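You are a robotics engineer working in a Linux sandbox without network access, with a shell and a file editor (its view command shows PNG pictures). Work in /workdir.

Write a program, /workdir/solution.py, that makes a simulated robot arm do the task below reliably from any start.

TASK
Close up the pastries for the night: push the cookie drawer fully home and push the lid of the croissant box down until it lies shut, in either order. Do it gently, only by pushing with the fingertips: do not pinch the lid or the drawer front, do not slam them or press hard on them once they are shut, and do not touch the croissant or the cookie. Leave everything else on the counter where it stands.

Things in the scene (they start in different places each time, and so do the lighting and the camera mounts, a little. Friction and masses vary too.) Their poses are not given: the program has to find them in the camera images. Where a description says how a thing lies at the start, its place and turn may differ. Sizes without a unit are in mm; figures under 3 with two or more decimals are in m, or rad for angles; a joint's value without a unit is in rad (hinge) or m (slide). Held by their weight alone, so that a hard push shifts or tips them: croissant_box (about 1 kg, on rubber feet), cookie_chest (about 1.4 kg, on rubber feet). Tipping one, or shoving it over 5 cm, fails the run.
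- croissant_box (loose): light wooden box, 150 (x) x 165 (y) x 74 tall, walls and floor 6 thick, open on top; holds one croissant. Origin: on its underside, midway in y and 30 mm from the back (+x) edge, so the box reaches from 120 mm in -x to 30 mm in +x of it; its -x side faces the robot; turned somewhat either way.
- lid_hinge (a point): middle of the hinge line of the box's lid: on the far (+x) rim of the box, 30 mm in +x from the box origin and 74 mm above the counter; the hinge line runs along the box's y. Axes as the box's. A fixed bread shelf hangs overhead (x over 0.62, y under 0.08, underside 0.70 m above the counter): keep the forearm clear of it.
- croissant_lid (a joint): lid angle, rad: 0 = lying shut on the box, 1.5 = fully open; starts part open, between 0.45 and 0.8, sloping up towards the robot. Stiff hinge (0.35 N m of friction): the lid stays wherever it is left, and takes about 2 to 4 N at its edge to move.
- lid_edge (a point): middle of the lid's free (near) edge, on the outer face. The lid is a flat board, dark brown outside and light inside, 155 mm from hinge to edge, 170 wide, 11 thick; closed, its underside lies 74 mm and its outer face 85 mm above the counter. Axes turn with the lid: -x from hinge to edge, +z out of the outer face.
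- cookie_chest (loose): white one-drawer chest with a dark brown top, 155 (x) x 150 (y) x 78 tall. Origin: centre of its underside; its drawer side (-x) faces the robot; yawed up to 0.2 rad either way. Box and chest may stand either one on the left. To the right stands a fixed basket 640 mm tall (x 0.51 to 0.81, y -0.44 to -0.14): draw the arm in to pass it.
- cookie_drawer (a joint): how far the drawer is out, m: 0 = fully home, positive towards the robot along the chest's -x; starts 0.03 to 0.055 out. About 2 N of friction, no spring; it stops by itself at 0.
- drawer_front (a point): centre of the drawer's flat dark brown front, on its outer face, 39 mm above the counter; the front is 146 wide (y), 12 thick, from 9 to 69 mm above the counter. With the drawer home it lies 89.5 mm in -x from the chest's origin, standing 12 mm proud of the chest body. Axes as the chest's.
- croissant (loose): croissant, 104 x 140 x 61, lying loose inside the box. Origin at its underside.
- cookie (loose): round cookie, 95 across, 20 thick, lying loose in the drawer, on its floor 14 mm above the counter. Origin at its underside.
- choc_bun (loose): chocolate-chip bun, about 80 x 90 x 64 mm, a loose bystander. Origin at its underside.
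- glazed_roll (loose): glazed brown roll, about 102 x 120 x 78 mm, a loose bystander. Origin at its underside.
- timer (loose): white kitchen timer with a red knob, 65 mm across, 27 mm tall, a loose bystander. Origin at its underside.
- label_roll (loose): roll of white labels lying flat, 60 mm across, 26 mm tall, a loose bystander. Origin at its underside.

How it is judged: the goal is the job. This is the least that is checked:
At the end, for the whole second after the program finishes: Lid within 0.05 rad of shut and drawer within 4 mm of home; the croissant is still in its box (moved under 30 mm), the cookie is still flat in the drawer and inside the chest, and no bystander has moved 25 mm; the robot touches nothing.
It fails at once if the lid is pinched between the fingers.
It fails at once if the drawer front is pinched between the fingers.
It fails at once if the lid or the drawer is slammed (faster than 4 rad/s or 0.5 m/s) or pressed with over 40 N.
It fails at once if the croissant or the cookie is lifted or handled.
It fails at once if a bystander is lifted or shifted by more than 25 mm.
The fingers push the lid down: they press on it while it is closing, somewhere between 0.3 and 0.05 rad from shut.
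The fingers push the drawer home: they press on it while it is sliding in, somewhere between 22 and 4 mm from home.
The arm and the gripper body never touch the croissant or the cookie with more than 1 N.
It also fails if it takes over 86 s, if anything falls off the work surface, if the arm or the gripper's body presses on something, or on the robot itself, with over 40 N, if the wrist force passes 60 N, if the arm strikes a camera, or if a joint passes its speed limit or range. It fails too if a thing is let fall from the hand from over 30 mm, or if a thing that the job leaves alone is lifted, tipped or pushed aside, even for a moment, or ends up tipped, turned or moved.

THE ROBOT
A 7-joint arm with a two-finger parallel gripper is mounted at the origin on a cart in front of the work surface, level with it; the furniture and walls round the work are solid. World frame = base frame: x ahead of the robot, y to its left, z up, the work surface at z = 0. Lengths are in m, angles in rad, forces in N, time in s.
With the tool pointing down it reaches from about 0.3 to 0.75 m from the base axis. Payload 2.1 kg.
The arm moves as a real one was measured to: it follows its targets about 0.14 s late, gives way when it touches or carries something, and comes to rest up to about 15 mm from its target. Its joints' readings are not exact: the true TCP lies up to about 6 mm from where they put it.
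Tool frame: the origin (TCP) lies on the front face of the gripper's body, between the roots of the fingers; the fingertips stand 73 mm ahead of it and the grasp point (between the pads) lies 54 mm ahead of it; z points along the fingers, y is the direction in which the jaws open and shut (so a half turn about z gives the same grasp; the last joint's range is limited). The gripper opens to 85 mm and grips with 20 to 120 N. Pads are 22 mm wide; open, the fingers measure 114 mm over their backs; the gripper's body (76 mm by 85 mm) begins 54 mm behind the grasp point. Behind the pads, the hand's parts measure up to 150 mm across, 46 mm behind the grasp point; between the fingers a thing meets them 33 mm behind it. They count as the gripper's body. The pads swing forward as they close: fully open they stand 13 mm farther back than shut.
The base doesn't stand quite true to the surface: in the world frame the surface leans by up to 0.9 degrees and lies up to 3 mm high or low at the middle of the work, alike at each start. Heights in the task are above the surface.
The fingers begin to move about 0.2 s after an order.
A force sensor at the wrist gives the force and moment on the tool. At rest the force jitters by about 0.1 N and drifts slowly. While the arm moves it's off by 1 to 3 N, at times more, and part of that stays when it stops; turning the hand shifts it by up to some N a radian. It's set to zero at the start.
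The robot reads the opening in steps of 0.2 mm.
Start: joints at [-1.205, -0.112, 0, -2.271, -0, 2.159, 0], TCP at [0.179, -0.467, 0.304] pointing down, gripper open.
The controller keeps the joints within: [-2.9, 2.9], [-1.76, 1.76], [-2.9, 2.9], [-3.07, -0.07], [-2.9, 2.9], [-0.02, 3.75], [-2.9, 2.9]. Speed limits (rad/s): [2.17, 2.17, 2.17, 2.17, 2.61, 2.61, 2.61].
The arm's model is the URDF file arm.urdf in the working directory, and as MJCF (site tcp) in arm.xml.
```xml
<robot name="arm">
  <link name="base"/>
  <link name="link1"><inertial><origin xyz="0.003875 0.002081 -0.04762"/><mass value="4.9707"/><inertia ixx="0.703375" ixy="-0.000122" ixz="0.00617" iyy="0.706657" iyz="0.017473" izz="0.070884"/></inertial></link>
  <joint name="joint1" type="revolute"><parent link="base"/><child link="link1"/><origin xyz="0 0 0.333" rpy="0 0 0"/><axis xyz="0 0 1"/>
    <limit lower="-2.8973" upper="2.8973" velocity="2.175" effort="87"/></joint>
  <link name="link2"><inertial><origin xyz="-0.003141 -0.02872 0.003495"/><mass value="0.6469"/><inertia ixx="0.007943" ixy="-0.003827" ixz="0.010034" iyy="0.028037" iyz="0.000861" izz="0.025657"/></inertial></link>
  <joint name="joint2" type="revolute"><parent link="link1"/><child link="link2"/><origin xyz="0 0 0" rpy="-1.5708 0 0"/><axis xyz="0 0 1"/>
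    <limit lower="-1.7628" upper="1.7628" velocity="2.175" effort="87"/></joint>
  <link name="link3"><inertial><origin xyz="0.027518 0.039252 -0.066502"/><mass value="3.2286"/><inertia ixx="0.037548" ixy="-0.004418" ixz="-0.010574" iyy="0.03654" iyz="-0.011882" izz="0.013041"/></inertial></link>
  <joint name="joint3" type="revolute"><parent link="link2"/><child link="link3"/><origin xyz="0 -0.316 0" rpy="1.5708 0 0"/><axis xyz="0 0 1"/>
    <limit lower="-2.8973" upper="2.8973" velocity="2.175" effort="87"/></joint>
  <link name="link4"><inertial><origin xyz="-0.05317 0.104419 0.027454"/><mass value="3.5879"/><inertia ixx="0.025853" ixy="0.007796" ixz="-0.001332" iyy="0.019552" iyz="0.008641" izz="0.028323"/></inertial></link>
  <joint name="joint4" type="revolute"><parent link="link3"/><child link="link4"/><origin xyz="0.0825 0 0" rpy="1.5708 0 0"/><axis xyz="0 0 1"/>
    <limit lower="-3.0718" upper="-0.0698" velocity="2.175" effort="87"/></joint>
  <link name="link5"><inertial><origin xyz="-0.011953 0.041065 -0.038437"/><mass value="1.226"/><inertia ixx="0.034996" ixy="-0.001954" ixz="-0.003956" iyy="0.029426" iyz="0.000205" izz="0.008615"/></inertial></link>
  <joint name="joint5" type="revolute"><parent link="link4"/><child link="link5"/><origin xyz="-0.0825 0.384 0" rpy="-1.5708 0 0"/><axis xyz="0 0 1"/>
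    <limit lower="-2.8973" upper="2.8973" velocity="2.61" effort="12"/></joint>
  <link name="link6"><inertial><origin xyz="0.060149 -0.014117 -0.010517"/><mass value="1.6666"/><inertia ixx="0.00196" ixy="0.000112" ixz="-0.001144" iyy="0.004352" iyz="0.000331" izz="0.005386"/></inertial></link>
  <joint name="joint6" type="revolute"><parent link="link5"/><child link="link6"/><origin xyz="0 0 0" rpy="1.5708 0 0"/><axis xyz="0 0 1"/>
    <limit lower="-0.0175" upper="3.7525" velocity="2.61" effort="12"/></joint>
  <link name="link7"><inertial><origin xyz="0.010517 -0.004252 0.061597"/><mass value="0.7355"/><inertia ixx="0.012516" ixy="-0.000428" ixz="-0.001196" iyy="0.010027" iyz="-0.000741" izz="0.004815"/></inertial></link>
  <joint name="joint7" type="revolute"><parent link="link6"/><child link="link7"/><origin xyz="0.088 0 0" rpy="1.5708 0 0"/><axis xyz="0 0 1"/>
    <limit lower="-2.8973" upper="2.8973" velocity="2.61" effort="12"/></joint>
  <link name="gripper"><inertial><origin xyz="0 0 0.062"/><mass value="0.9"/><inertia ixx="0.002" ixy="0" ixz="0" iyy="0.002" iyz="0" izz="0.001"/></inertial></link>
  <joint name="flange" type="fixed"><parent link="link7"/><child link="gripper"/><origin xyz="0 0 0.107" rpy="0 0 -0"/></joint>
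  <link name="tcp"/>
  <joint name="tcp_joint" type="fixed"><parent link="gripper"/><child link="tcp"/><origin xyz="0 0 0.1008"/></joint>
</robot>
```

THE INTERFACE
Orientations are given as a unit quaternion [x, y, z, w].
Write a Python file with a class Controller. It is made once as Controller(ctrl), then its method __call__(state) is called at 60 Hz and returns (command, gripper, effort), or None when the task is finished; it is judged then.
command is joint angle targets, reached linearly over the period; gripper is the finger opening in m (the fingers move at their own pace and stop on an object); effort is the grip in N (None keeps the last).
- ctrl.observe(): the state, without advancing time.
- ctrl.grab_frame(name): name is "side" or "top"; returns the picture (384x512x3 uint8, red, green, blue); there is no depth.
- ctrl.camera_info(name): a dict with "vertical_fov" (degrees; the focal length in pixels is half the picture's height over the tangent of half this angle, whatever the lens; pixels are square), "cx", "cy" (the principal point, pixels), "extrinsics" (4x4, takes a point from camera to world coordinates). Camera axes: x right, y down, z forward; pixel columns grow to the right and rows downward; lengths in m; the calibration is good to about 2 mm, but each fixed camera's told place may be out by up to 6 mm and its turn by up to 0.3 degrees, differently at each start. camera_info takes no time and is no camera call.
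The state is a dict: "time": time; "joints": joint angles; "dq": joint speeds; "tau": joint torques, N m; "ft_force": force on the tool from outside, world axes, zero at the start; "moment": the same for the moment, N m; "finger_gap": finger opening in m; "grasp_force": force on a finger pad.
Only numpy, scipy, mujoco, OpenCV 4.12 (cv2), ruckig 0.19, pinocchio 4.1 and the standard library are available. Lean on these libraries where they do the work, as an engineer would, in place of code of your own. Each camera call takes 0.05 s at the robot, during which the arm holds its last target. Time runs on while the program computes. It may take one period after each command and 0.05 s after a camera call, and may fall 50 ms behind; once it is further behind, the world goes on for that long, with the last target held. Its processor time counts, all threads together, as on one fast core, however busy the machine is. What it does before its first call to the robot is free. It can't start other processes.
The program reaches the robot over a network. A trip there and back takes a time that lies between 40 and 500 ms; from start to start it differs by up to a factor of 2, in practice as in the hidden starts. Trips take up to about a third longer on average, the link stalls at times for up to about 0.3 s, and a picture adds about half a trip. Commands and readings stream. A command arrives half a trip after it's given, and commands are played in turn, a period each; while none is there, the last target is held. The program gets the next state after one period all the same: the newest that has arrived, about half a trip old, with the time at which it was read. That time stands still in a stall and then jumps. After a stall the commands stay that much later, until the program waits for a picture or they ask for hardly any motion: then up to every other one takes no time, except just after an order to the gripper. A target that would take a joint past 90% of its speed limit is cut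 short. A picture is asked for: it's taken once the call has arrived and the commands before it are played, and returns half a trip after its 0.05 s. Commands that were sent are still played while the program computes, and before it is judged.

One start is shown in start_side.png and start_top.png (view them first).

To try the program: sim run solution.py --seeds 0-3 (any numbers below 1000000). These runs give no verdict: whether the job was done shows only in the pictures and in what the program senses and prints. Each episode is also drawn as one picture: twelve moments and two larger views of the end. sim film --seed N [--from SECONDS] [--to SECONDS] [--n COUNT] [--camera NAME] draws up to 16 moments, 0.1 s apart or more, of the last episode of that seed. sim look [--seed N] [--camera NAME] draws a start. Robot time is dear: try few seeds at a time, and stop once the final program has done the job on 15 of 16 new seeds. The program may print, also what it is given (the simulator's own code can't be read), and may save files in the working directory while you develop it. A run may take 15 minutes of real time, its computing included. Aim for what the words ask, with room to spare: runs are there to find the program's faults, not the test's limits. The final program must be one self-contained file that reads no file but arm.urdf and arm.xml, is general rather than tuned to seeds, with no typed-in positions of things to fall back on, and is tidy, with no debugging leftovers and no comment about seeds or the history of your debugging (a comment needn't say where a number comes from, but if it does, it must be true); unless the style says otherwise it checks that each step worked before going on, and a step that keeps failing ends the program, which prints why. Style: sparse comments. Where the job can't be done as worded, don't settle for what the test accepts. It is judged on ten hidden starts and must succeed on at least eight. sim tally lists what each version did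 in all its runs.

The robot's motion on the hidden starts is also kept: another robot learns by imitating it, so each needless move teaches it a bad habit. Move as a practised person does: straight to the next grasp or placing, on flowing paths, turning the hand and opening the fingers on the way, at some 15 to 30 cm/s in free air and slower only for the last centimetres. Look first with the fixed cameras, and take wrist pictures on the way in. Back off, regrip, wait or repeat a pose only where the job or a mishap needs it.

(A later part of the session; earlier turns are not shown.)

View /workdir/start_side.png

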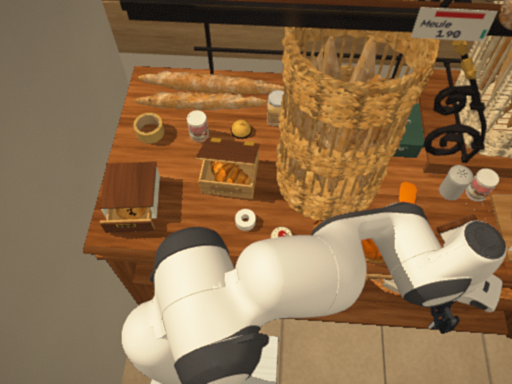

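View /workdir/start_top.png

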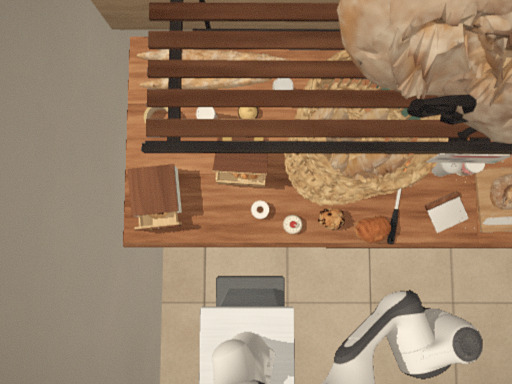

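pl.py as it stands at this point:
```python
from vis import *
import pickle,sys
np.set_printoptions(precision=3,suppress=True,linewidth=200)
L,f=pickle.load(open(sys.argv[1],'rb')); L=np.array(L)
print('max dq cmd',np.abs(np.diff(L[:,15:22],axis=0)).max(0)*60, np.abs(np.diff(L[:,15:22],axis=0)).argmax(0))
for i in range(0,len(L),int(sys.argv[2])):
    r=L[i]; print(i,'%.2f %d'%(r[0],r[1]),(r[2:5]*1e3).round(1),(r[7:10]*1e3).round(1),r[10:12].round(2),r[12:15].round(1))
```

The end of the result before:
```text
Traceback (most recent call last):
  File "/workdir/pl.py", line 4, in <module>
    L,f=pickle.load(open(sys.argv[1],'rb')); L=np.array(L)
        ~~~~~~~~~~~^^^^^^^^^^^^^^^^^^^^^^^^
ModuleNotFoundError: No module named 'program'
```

```bash
cd /workdir; sed -i 's/^import pickle,sys/import pickle,sys,vis; sys.modules["program"]=vis/' pl.py; python pl.py data/log_584.pkl 8;  python pl.py data/log_617.pkl 10
```

View /workdir/pics/film_16_2.png

```text
max dq cmd [7.634 0.821 7.738 1.03  2.828 0.886 2.096] [493 486 493 431 497 485 497]
0 0.00 1 [ 178.9 -466.9  230.5] [ 178.9 -466.9  230.5] [-1.2 -0. ] [0. 0. 0.]
8 0.91 1 [ 179.2 -466.1  230.6] [ 178.9 -466.9  230.6] [-1.2 -0. ] [ 0.1  0.1 -0.1]
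16 1.05 1 [ 182.1 -459.2  230.7] [ 178.9 -466.9  230.5] [-1.2 -0. ] [ 0. -0.  0.]
24 1.18 1 [ 188.8 -443.   231.1] [ 178.9 -466.9  230.5] [-1.2 -0. ] [-0.2  0.2 -0. ]
32 1.32 1 [ 199.4 -417.5  231.8] [ 179.9 -465.6  229.7] [-1.2 -0. ] [-0.5 -0.4  1. ]
40 1.43 1 [ 213.2 -384.4  232.6] [ 184.3 -460.4  226.7] [-1.18 -0.01] [ 1.5  0.3 -1.3]
48 1.58 1 [ 227.7 -349.7  233.4] [ 195.6 -443.6  223. ] [-1.13 -0.02] [-0.8  0.7 -1.7]
56 1.68 1 [ 242.2 -314.9  234.3] [ 204.7 -427.7  222.7] [-1.08 -0.02] [-2.   0.2  0. ]
64 1.85 1 [ 256.6 -280.2  235.1] [ 224.5 -388.4  225.3] [-0.97 -0.02] [1.1 0.5 3.7]
72 1.98 1 [ 271.1 -245.4  236. ] [ 240.5 -352.2  227.8] [-0.88 -0.02] [-0.4  0.4  0.5]
80 2.12 1 [ 285.6 -210.7  236.8] [ 255.2 -315.   229.8] [-0.79 -0.02] [-0.3  1.6 -0.7]
88 2.23 1 [ 300.1 -176.   237.6] [ 267.4 -283.   231. ] [-0.72 -0.02] [ 3.4  1.5 -1.1]
96 2.38 1 [ 314.8 -141.2  237.9] [ 283.1 -242.6  232.1] [-0.61 -0.02] [1.  1.2 1.1]
104 2.51 1 [ 330.  -106.4  237.5] [ 296.4 -209.2  232.9] [-0.53 -0.02] [0.4 2.4 1.2]
112 2.64 1 [345.6 -71.5 236.3] [ 310.7 -173.6  233.7] [-0.44 -0.01] [1.7 1.4 0.9]
120 2.78 1 [361.6 -36.7 234.4] [ 326.1 -135.9  234. ] [-0.34 -0.01] [0.6 1.4 2.9]
128 2.91 1 [377.9  -1.9 231.8] [ 338.2 -102.5  233.3] [-0.26 -0.01] [0.9 0.4 0.1]
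136 3.04 1 [394.6  32.8 228.5] [347.4 -67.3 232.2] [-0.17 -0.01] [ 0.2 -0.3 -1.1]
144 3.17 1 [411.4  67.5 225. ] [358.  -33.8 232.7] [-0.1 -0. ] [ 0.7  0.7 -0.4]
152 3.32 1 [428.2 102.3 221.5] [372.6   1.8 232.4] [-0.02  0.01] [-0.2  1.5 -1. ]
160 3.44 1 [445. 137. 218.] [387.4  34.7 230.4] [0.04 0.01] [1.2 0.9 2.6]
168 3.58 1 [461.8 171.7 214.5] [403.8  71.3 227. ] [0.1  0.01] [-0.5  1.6 -1.8]
176 3.71 1 [478.6 206.4 210.9] [420.3 105.8 223.4] [0.17 0.01] [ 0.2  1.6 -0.3]
184 3.84 1 [494.7 239.7 207.5] [436.9 139.6 219.9] [0.24 0.01] [ 0.2  2.8 -0.9]
192 3.98 1 [507.2 265.4 204.5] [454.3 176.5 216.2] [0.31 0.01] [-0.6  2.9 -0.9]
200 4.11 1 [514.9 281.4 197.1] [469.7 209.9 213. ] [0.37 0.01] [ 0.6  2.6 -0.1]
208 4.25 1 [518.9 289.6 182.5] [487.2 244.9 208.7] [0.43 0.01] [ 0.6  1.2 -0.5]
216 4.38 1 [519.8 291.4 166.1] [500.  268.3 202.8] [0.47 0.02] [1.5 2.8 2.4]
224 4.50 1 [519.5 291.3 152.7] [507.7 282.3 193.2] [0.5  0.01] [0.7 3.9 1.5]
232 4.64 1 [517.7 290.8 139.9] [510.9 288.5 177.3] [ 0.51 -0.  ] [1.8 2.5 0.5]
240 4.77 1 [515.2 290.  130.2] [512.6 289.9 162.2] [ 0.51 -0.01] [ 0.6  2.  -0.1]
248 4.91 1 [512.3 289.1 121.4] [514.8 290.4 148.2] [ 0.5  -0.01] [ 0.2  2.2 -0.2]
256 5.05 1 [509.3 288.2 112.6] [515.2 290.5 137. ] [ 0.5  -0.01] [-1.1  2.1  2.1]
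264 5.17 1 [506.9 287.4 103.6] [513.7 290.  130.3] [ 0.51 -0.01] [-0.6  1.7  2.8]
272 5.30 1 [505.5 287.   94.9] [510.9 289.1 123.8] [ 0.51 -0.01] [-0.6  1.9  2.7]
280 5.45 1 [505.2 286.9  90.5] [507.8 288.1 114.7] [ 0.51 -0.01] [-0.   2.7  1.9]
288 5.58 1 [505.1 286.9  87.9] [505.4 287.3 105.6] [ 0.51 -0.01] [0.1 3.2 1.7]
296 5.71 1 [505.  286.8  85.2] [504.  286.8  97.8] [ 0.51 -0.01] [-1.1  2.8  0.5]
304 5.85 1 [504.8 286.8  82.5] [503.2 286.6  92.2] [ 0.51 -0.01] [-1.1  3.2  1.6]
312 5.95 1 [504.7 286.7  79.9] [503.  286.5  90.2] [ 0.51 -0.01] [-1.5  3.3  1.5]
320 6.12 1 [504.6 286.7  77.2] [502.9 286.3  87.9] [ 0.52 -0.01] [-1.1  3.5  2.1]
328 6.24 1 [504.5 286.7  74.5] [502.9 286.3  87.4] [ 0.52 -0.01] [-4.   2.1  9.2]
336 6.37 2 [504.4 286.7  73.5] [502.9 286.3  87.3] [ 0.52 -0.01] [-4.6  1.7 10.8]
344 6.50 2 [504.4 286.7  73.5] [502.9 286.3  87.3] [ 0.52 -0.01] [-5.   1.4 12.9]
352 6.62 2 [504.4 286.7  73.5] [502.9 286.3  87.3] [ 0.52 -0.01] [-5.1  1.6 13.6]
360 6.78 2 [504.4 286.7  73.5] [502.9 286.3  87.3] [ 0.52 -0.01] [-5.2  1.3 13.6]
368 6.90 2 [504.4 286.7  73.5] [502.9 286.3  87.3] [ 0.52 -0.01] [-5.3  1.4 13.6]
376 7.04 3 [504.4 286.7  73.6] [502.9 286.3  87.3] [ 0.52 -0.01] [-5.3  1.5 13.6]
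384 7.17 3 [504.4 286.7  77.1] [502.9 286.3  87.3] [ 0.52 -0.01] [-5.2  1.3 13.6]
392 7.30 3 [504.3 286.6  90.4] [502.9 286.3  87.3] [ 0.52 -0.01] [-5.3  1.4 13.4]
400 7.44 3 [503.5 285.2 112.2] [502.9 286.3  87.3] [ 0.52 -0.01] [-4.8  1.7 11. ]
408 7.58 3 [500.5 277.9 128.8] [503.1 286.3  87.7] [ 0.52 -0.01] [-1.3  2.9  1.5]
416 7.72 3 [494.6 263.6 137.1] [505.7 284.8  91.1] [ 0.51 -0.  ] [ 0.4  2.5 -0.7]
424 7.81 3 [485.3 240.7 138.1] [508.3 282.7  99.4] [0.51 0.  ] [-0.6  3.2  0.3]
432 7.97 3 [472.6 209.5 136.9] [511.9 275.6 121. ] [0.49 0.02] [1.1 3.9 1.6]
440 8.12 3 [458.6 174.8 135.4] [506.3 258.5 131.4] [0.46 0.04] [1.3 4.  1.1]
448 8.25 3 [444.5 140.  134. ] [497.6 233.6 131.8] [0.4  0.07] [-0.8  3.6  0.4]
456 8.36 3 [430.6 105.7 132.6] [487.7 207.4 128.8] [0.34 0.1 ] [-0.5  3.  -0.2]
464 8.49 3 [419.   77.  130.5] [473.3 170.8 125.5] [0.26 0.15] [ 1.3  2.9 -1.7]
472 8.64 3 [411.2  58.  122.4] [455.8 128.5 124. ] [0.17 0.2 ] [-0.5  2.1  0.5]
480 8.78 3 [406.7  46.7 106.8] [438.7  92.8 123.1] [0.09 0.25] [ 1.   0.5 -0.5]
488 8.90 3 [404.8  42.2  82.9] [426.6  70.7 121.6] [0.05 0.28] [-1.2  0.1 -1.1]
496 9.04 3 [405.6  41.9  61.6] [415.7  53.1 115. ] [0.01 0.31] [ 1.   0.7 -0.3]
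504 9.18 3 [412.4  41.6  50.4] [408.   43.8 104.7] [-0.01  0.34] [0.2 1.6 1. ]
512 9.31 3 [426.   41.2  47.1] [402.9  39.2  90.5] [-0.02  0.35] [-0.2  2.  -0.1]
520 9.44 3 [437.6  40.8  47. ] [400.3  36.4  77.4] [-0.03  0.35] [-0.5  2.   0.9]
528 9.57 3 [444.7  40.5  47. ] [400.3  34.3  69. ] [-0.02  0.34] [-0.1  2.7  1.1]
536 9.70 3 [451.4  40.3  47. ] [403.8  31.6  64.7] [-0.02  0.34] [0.3 1.6 1. ]
544 9.82 3 [458.  40.  47.] [409.1  29.4  60.6] [-0.02  0.34] [0.5 2.1 1.2]
552 9.98 3 [464.7  39.8  47. ] [417.1  27.9  55. ] [-0.02  0.34] [0.2 2.2 0. ]
560 10.11 3 [471.4  39.6  47. ] [424.1  28.7  50.5] [-0.02  0.34] [0.2 1.7 1. ]
568 10.25 3 [476.5  39.4  47. ] [433.2  31.5  46.4] [-0.03  0.33] [0.3 1.7 1.1]
576 10.38 3 [478.7  39.3  47. ] [443.   34.3  44.2] [-0.03  0.34] [-1.7  0.1  1.6]
584 10.52 3 [480.7  39.3  47. ] [453.9  36.3  43.8] [-0.04  0.34] [-1.8 -1.2 -0.7]
592 10.65 3 [482.7  39.2  47. ] [464.3  36.   44.6] [-0.04  0.34] [-1.2  1.8 -1.5]
600 10.78 3 [484.7  39.1  47. ] [468.8  36.   44.7] [-0.04  0.34] [-2.3  0.9 -0.1]
608 10.92 3 [486.7  39.   47. ] [471.3  36.   44.8] [-0.04  0.34] [-1.8  0.1  0.1]
616 11.03 3 [488.7  39.   47. ] [472.8  36.3  44.9] [-0.04  0.34] [-2.3 -0.1  0.1]
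624 11.18 3 [490.7  38.9  47. ] [474.5  36.3  44.9] [-0.04  0.34] [-2.2 -0.  -0.2]
632 11.32 3 [492.7  38.8  47. ] [476.5  36.2  44.9] [-0.04  0.34] [-2.1  0.9 -0.1]
640 11.44 3 [494.7  38.8  47. ] [478.4  36.2  44.9] [-0.04  0.34] [-2.2 -0.4 -0.5]
648 11.58 3 [496.7  38.7  47. ] [480.6  36.1  44.9] [-0.04  0.34] [-2.2  0.3 -0.3]
656 11.72 3 [498.7  38.6  47. ] [482.6  36.   44.9] [-0.04  0.34] [-2.  -0.4 -0.2]
664 11.83 3 [500.7  38.6  47. ] [484.4  36.   44.9] [-0.04  0.34] [-2.1  0.2  0.2]
672 11.98 3 [502.7  38.5  47. ] [486.4  35.9  44.9] [-0.04  0.34] [-4.7 -0.1  2.3]
680 12.08 3 [504.7  38.4  47. ] [486.6  35.9  44.7] [-0.04  0.34] [-5.5  0.4  3.7]
688 12.24 3 [506.7  38.3  47. ] [487.3  36.3  44.9] [-0.04  0.34] [-5.3  0.6  2.6]
696 12.38 3 [508.7  38.3  47. ] [488.   36.5  45. ] [-0.04  0.34] [-5.1  0.5  1.3]
704 12.52 3 [510.7  38.2  47. ] [489.3  36.9  45. ] [-0.04  0.34] [-5.5  1.3  2.2]
712 12.64 3 [512.7  38.1  47. ] [491.1  36.8  45. ] [-0.04  0.34] [-5.1  2.2  1.5]
720 12.78 3 [514.5  38.1  47. ] [493.5  36.   45. ] [-0.04  0.34] [-5.   2.8  1.1]
728 12.92 3 [515.4  38.   47. ] [496.1  34.6  45. ] [-0.05  0.34] [-3.9  3.4  1.2]
736 13.05 4 [515.5  38.   47. ] [498.8  32.7  45. ] [-0.05  0.34] [-4.5  3.6  0.8]
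744 13.17 4 [515.5  38.   47. ] [500.8  31.3  45. ] [-0.05  0.34] [-4.2  3.8  1.1]
752 13.32 4 [515.5  38.   47. ] [502.2  30.4  45. ] [-0.05  0.34] [-4.2  3.4  1.1]
760 13.45 4 [515.5  38.   47. ] [502.3  30.3  45. ] [-0.05  0.34] [-4.5  3.   1.2]
768 13.58 4 [515.5  38.   47. ] [502.3  30.3  45. ] [-0.05  0.34] [-4.7  3.1  1.2]
776 13.71 5 [515.5  38.   47. ] [502.3  30.3  45. ] [-0.05  0.34] [-4.5  3.2  1.1]
784 13.84 5 [513.7  38.1  47.6] [502.3  30.3  45. ] [-0.05  0.34] [-4.5  3.2  1. ]
792 13.96 5 [503.7  38.4  50.9] [502.3  30.3  45. ] [-0.05  0.34] [-4.6  3.5  1.1]
800 14.11 5 [485.9  39.1  56.8] [502.3  30.6  45. ] [-0.05  0.34] [-3.8  0.9  0.8]
808 14.24 5 [467.   39.7  63. ] [502.1  30.9  45.1] [-0.04  0.34] [-1.8  0.  -0. ]
816 14.36 5 [451.8  40.3  68. ] [501.1  31.8  45.4] [-0.04  0.34] [0.4 1.7 0.7]
824 14.49 5 [446.   40.5  69.9] [493.7  30.7  47.7] [-0.03  0.34] [ 0.7  3.1 -0.8]
832 14.65 6 [445.6  40.5  70. ] [480.1  27.   56.5] [-0.03  0.35] [0.2 1.1 0.5]
840 14.76 6 [445.6  40.5  70. ] [472.6  27.6  63.3] [-0.03  0.35] [0.7 2.2 0.5]
848 14.92 6 [445.6  40.5  70. ] [463.9  28.9  70.1] [-0.03  0.36] [0.2 2.  0.6]
856 15.04 6 [445.6  40.5  70. ] [457.8  29.8  73.5] [-0.03  0.37] [0.3 1.  1. ]
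864 15.16 6 [445.6  40.5  70. ] [452.1  33.8  73.5] [-0.03  0.36] [-0.2  1.6  0.6]
max dq cmd [0.604 0.831 0.48  0.812 1.178 0.506 1.633] [ 88 135 465 144 500 433 466]
0 0.00 1 [ 178.9 -466.9  230.5] [ 178.9 -466.9  230.5] [-1.2 -0. ] [0. 0. 0.]
10 1.11 1 [ 179.6 -465.2  230.6] [ 178.9 -466.9  230.5] [-1.2 -0. ] [ 0.1  0.  -0. ]
20 1.27 1 [ 185.  -452.3  230.9] [ 178.9 -466.9  230.5] [-1.2 -0. ] [-0.  0.  0.]
30 1.43 1 [ 196.4 -424.8  231.6] [ 178.9 -466.8  230.5] [-1.2 -0. ] [-0.2 -0.5 -0.1]
40 1.60 1 [ 213.2 -384.4  232.6] [ 182.6 -462.5  227.7] [-1.19 -0.01] [-0.4  0.  -0.1]
50 1.77 1 [ 231.3 -341.   233.6] [ 194.8 -444.9  223.1] [-1.13 -0.02] [-0.4 -1.7 -0.8]
60 1.94 1 [ 249.4 -297.5  234.7] [ 213.1 -412.1  223.3] [-1.04 -0.02] [-2.2 -0.5 -0.8]
70 2.11 1 [ 267.5 -254.1  235.7] [ 233.1 -370.1  226.6] [-0.93 -0.02] [ 1.1 -1.1 -1.7]
80 2.27 1 [ 285.6 -210.7  236.8] [ 250.2 -327.2  229.4] [-0.82 -0.02] [ 1.6 -0.3 -0.5]
90 2.42 1 [ 304.3 -167.5  237.8] [ 266.1 -285.2  231. ] [-0.72 -0.02] [-0.9  1.9  1.1]
100 2.59 1 [ 328.  -126.5  238.1] [ 283.8 -240.6  232. ] [-0.61 -0.02] [0.2 0.9 0.4]
110 2.77 1 [357.9 -89.  237.6] [ 303.8 -191.5  233.3] [-0.49 -0.02] [-0.1  2.5 -2. ]
120 2.93 1 [393.5 -56.2 236.1] [ 322.8 -150.4  234.4] [-0.38 -0.01] [-0.7  2.2  0.1]
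130 3.09 1 [433.9 -28.6 233.8] [ 339.6 -111.1  234.2] [-0.27 -0.01] [-0.1  1.6 -0.3]
140 3.27 1 [476.8  -4.5 231. ] [365.  -74.8 238. ] [-0.18  0.01] [-1.4  0.2 -0.7]
150 3.44 1 [518.   18.3 228.3] [401.8 -40.7 239.9] [-0.1   0.02] [-1.   1.8  1.7]
160 3.60 1 [547.3  34.4 224.9] [440.6 -15.7 238.4] [-0.05  0.02] [-1.   0.5  0.8]
170 3.75 1 [562.4  42.8 212.3] [479.3   5.  234.7] [-0.    0.01] [-0.4  0.8  1. ]
180 3.94 1 [566.8  45.2 191.5] [524.7  30.  227.4] [0.05 0.01] [2.3 2.1 0.9]
190 4.10 1 [566.4  45.2 174.6] [547.8  41.7 217.1] [0.08 0.  ] [0.7 0.4 0.4]
200 4.28 1 [562.4  45.4 159.7] [558.6  46.3 198.3] [ 0.09 -0.  ] [0.9 1.2 0.8]
210 4.44 1 [557.4  45.7 149. ] [562.4  46.9 179.7] [ 0.09 -0.01] [ 0.1  0.5 -0.2]
220 4.61 1 [551.1  46.  139.2] [563.2  47.  164.4] [ 0.09 -0.01] [ 0.5 -0.5  0.9]
230 4.77 1 [545.5  46.3 129. ] [560.7  47.1 154.4] [ 0.09 -0.01] [-0.2  0.9  3.3]
240 4.94 1 [540.9  46.5 118.2] [557.1  47.4 147.1] [ 0.09 -0.01] [-0.4  0.6  3.1]
250 5.11 1 [537.3  46.7 107.2] [551.   47.6 137.3] [ 0.09 -0.01] [-0.4 -0.2  1.9]
260 5.24 1 [535.   46.8  96. ] [546.2  47.7 129.3] [ 0.09 -0.01] [0.4 1.3 1.7]
270 5.42 1 [534.5  46.8  89.9] [541.4  47.9 118.8] [ 0.09 -0.  ] [0.  1.9 2.2]
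280 5.60 1 [534.3  46.8  86.6] [537.6  48.  107.4] [ 0.09 -0.  ] [-0.1  2.3  2.5]
290 5.78 1 [534.2  46.8  83.3] [535.2  48.1  96.8] [ 0.09 -0.  ] [0.1 1.  2.3]
300 5.94 1 [534.   46.9  79.9] [534.4  48.1  91.3] [ 0.09 -0.01] [-0.7  1.2  1.7]
310 6.10 1 [533.9  46.9  76.6] [534.1  48.1  88.8] [ 0.09 -0.01] [-0.5  1.7  1.8]
320 6.26 1 [533.7  46.9  73.3] [534.   48.1  86.8] [ 0.1  -0.01] [-3.3  1.   9.1]
330 6.44 1 [533.6  46.9  69.9] [534.   48.1  86.8] [ 0.1  -0.01] [-3.8  1.4  9.7]
340 6.58 2 [533.5  46.9  69.3] [533.9  48.1  86.7] [ 0.1  -0.01] [-3.8  1.2 10.3]
350 6.78 2 [533.5  46.9  69.3] [533.9  48.1  86.6] [ 0.1  -0.01] [-5.2  1.4 13.8]
360 6.94 2 [533.5  46.9  69.3] [533.9  48.1  86.6] [ 0.1  -0.01] [-5.4  1.4 14.7]
370 7.07 2 [533.5  46.9  69.3] [533.9  48.1  86.6] [ 0.1  -0.01] [-5.4  1.2 14.7]
380 7.28 3 [533.5  46.9  69.8] [533.9  48.1  86.6] [ 0.1  -0.01] [-5.4  1.2 15. ]
390 7.44 3 [533.5  46.9  79.9] [533.9  48.1  86.6] [ 0.1  -0.01] [-5.5  1.3 14.8]
400 7.60 3 [532.9  47.4 105.6] [533.9  48.1  86.6] [ 0.1  -0.01] [-5.5  1.4 15. ]
410 7.78 3 [527.6  54.3 128.4] [534.   48.1  86.8] [ 0.1  -0.01] [-4.   1.6  8.1]
420 7.94 3 [514.7  71.3 138.1] [534.8  47.3  88.4] [ 0.1 -0. ] [-0.6  0.4 -1.2]
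430 8.10 3 [492.8 100.4 138. ] [535.7  47.6 102.1] [0.09 0.  ] [ 1.2 -0.2  1.3]
440 8.24 3 [464.  138.7 136.6] [535.5  55.8 121.2] [0.08 0.02] [0.8 0.2 0.4]
450 8.43 3 [434.5 177.8 135.1] [519.   83.  133.1] [0.05 0.04] [ 1.6 -1.5  0. ]
460 8.61 3 [405.  217.  133.6] [491.3 125.  130.5] [0.01 0.08] [ 1.  -0.2 -2.5]
470 8.76 3 [375.8 255.8 132.2] [461.9 163.8 127.2] [-0.02  0.12] [ 1.6  1.2 -1. ]
480 8.94 3 [352.5 286.8 129. ] [424.9 207.9 125.8] [-0.06  0.17] [-1.1  0.6 -0.2]
490 9.10 3 [339.  304.7 115.7] [393.8 243.4 125.3] [-0.1   0.22] [-0.9 -0.6  0.1]
500 9.28 3 [333.  312.7  89.6] [362.8 279.3 124.2] [-0.13  0.28] [-0.3  0.6 -1.1]
510 9.44 3 [333.3 313.3  61.7] [343.6 300.2 122. ] [-0.16  0.32] [0.6 1.5 1.1]
520 9.61 3 [342.8 311.5  49. ] [334.3 305.8 110.4] [-0.17  0.36] [-0.5 -0.4  0.6]
530 9.77 3 [359.7 308.4  47. ] [329.1 304.8  85.1] [-0.18  0.37] [-0.7 -0.3 -0.8]
540 9.94 3 [370.1 306.4  47. ] [329.8 301.7  58.9] [-0.18  0.35] [-0.8 -0.8 -1.2]
550 10.11 3 [378.3 304.9  47. ] [340.8 301.1  48.9] [-0.19  0.34] [-0.2 -0.1 -0.4]
560 10.22 3 [386.5 303.3  47. ] [352.3 300.1  47.5] [-0.2   0.34] [-0.2 -0.2  0.1]
570 10.44 3 [394.7 301.8  47. ] [365.6 298.2  47.7] [-0.21  0.34] [-2.2  0.3  0.4]
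580 10.60 3 [401.3 300.6  47. ] [371.3 297.2  47.7] [-0.2   0.35] [-2.5  0.7  0.2]
590 10.75 3 [404.  300.1  47. ] [378.  296.   47.8] [-0.2   0.35] [-2.   1.   0.1]
600 10.90 3 [406.4 299.6  47. ] [385.7 294.7  47.8] [-0.2   0.35] [-2.4  0.5  1.3]
610 11.11 3 [408.9 299.2  47. ] [394.9 293.1  47.8] [-0.19  0.35] [-2.9  0.7  1.2]
620 11.28 3 [411.3 298.7  47. ] [398.3 292.5  47.9] [-0.19  0.35] [-2.4  0.7  1.2]
630 11.41 3 [413.8 298.2  47. ] [399.9 292.2  47.9] [-0.19  0.36] [-2.3  0.2  1.1]
640 11.58 3 [416.2 297.8  47. ] [401.1 292.   47.8] [-0.19  0.35] [-4.7 -0.6  3.2]
650 11.75 3 [418.7 297.3  47. ] [401.2 292.   47.8] [-0.19  0.35] [-6.1 -0.4  4.1]
660 11.94 3 [421.2 296.9  47. ] [401.3 292.   47.8] [-0.19  0.35] [-7.9 -0.7  5. ]
670 12.10 4 [421.6 296.8  47. ] [401.4 292.   47.8] [-0.19  0.35] [-7.8 -0.1  4.1]
680 12.26 4 [421.6 296.8  47. ] [402.6 292.1  47.9] [-0.19  0.35] [-7.2  0.3  3.1]
690 12.44 4 [421.6 296.8  47. ] [405.  292.3  47.9] [-0.19  0.35] [-6.9  0.6  3.2]
700 12.61 4 [421.6 296.8  47. ] [405.9 292.4  47.9] [-0.19  0.35] [-7.4  0.3  3.2]
710 12.78 5 [421.1 296.9  47.2] [406.  292.4  47.9] [-0.19  0.35] [-7.3  0.5  3.2]
720 12.93 5 [412.1 298.5  51.3] [406.  292.4  47.9] [-0.19  0.35] [-7.4  0.5  3.3]
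730 13.11 5 [391.4 302.4  60.7] [405.9 292.4  47.9] [-0.19  0.35] [-6.6  0.   3.3]
740 13.27 5 [374.6 305.6  68.3] [405.6 292.8  47.9] [-0.19  0.35] [-0.9  0.1  0.1]
750 13.43 5 [370.9 306.3  70. ] [402.1 298.   48.5] [-0.19  0.35] [ 0.6 -0.1 -0.1]
760 13.60 6 [370.9 306.3  70. ] [389.2 308.4  53.5] [-0.18  0.34] [-0.9 -0.4 -0.3]
770 13.75 6 [370.9 306.3  70. ] [379.5 311.7  59.6] [-0.17  0.35] [-0.4  0.3 -0.3]
780 13.93 6 [370.9 306.3  70. ] [376.5 310.3  63.1] [-0.17  0.35] [0.  0.8 0.5]
790 14.07 6 [370.9 306.3  70. ] [375.9 309.7  63. ] [-0.17  0.35] [0.1 0.5 0.1]
```

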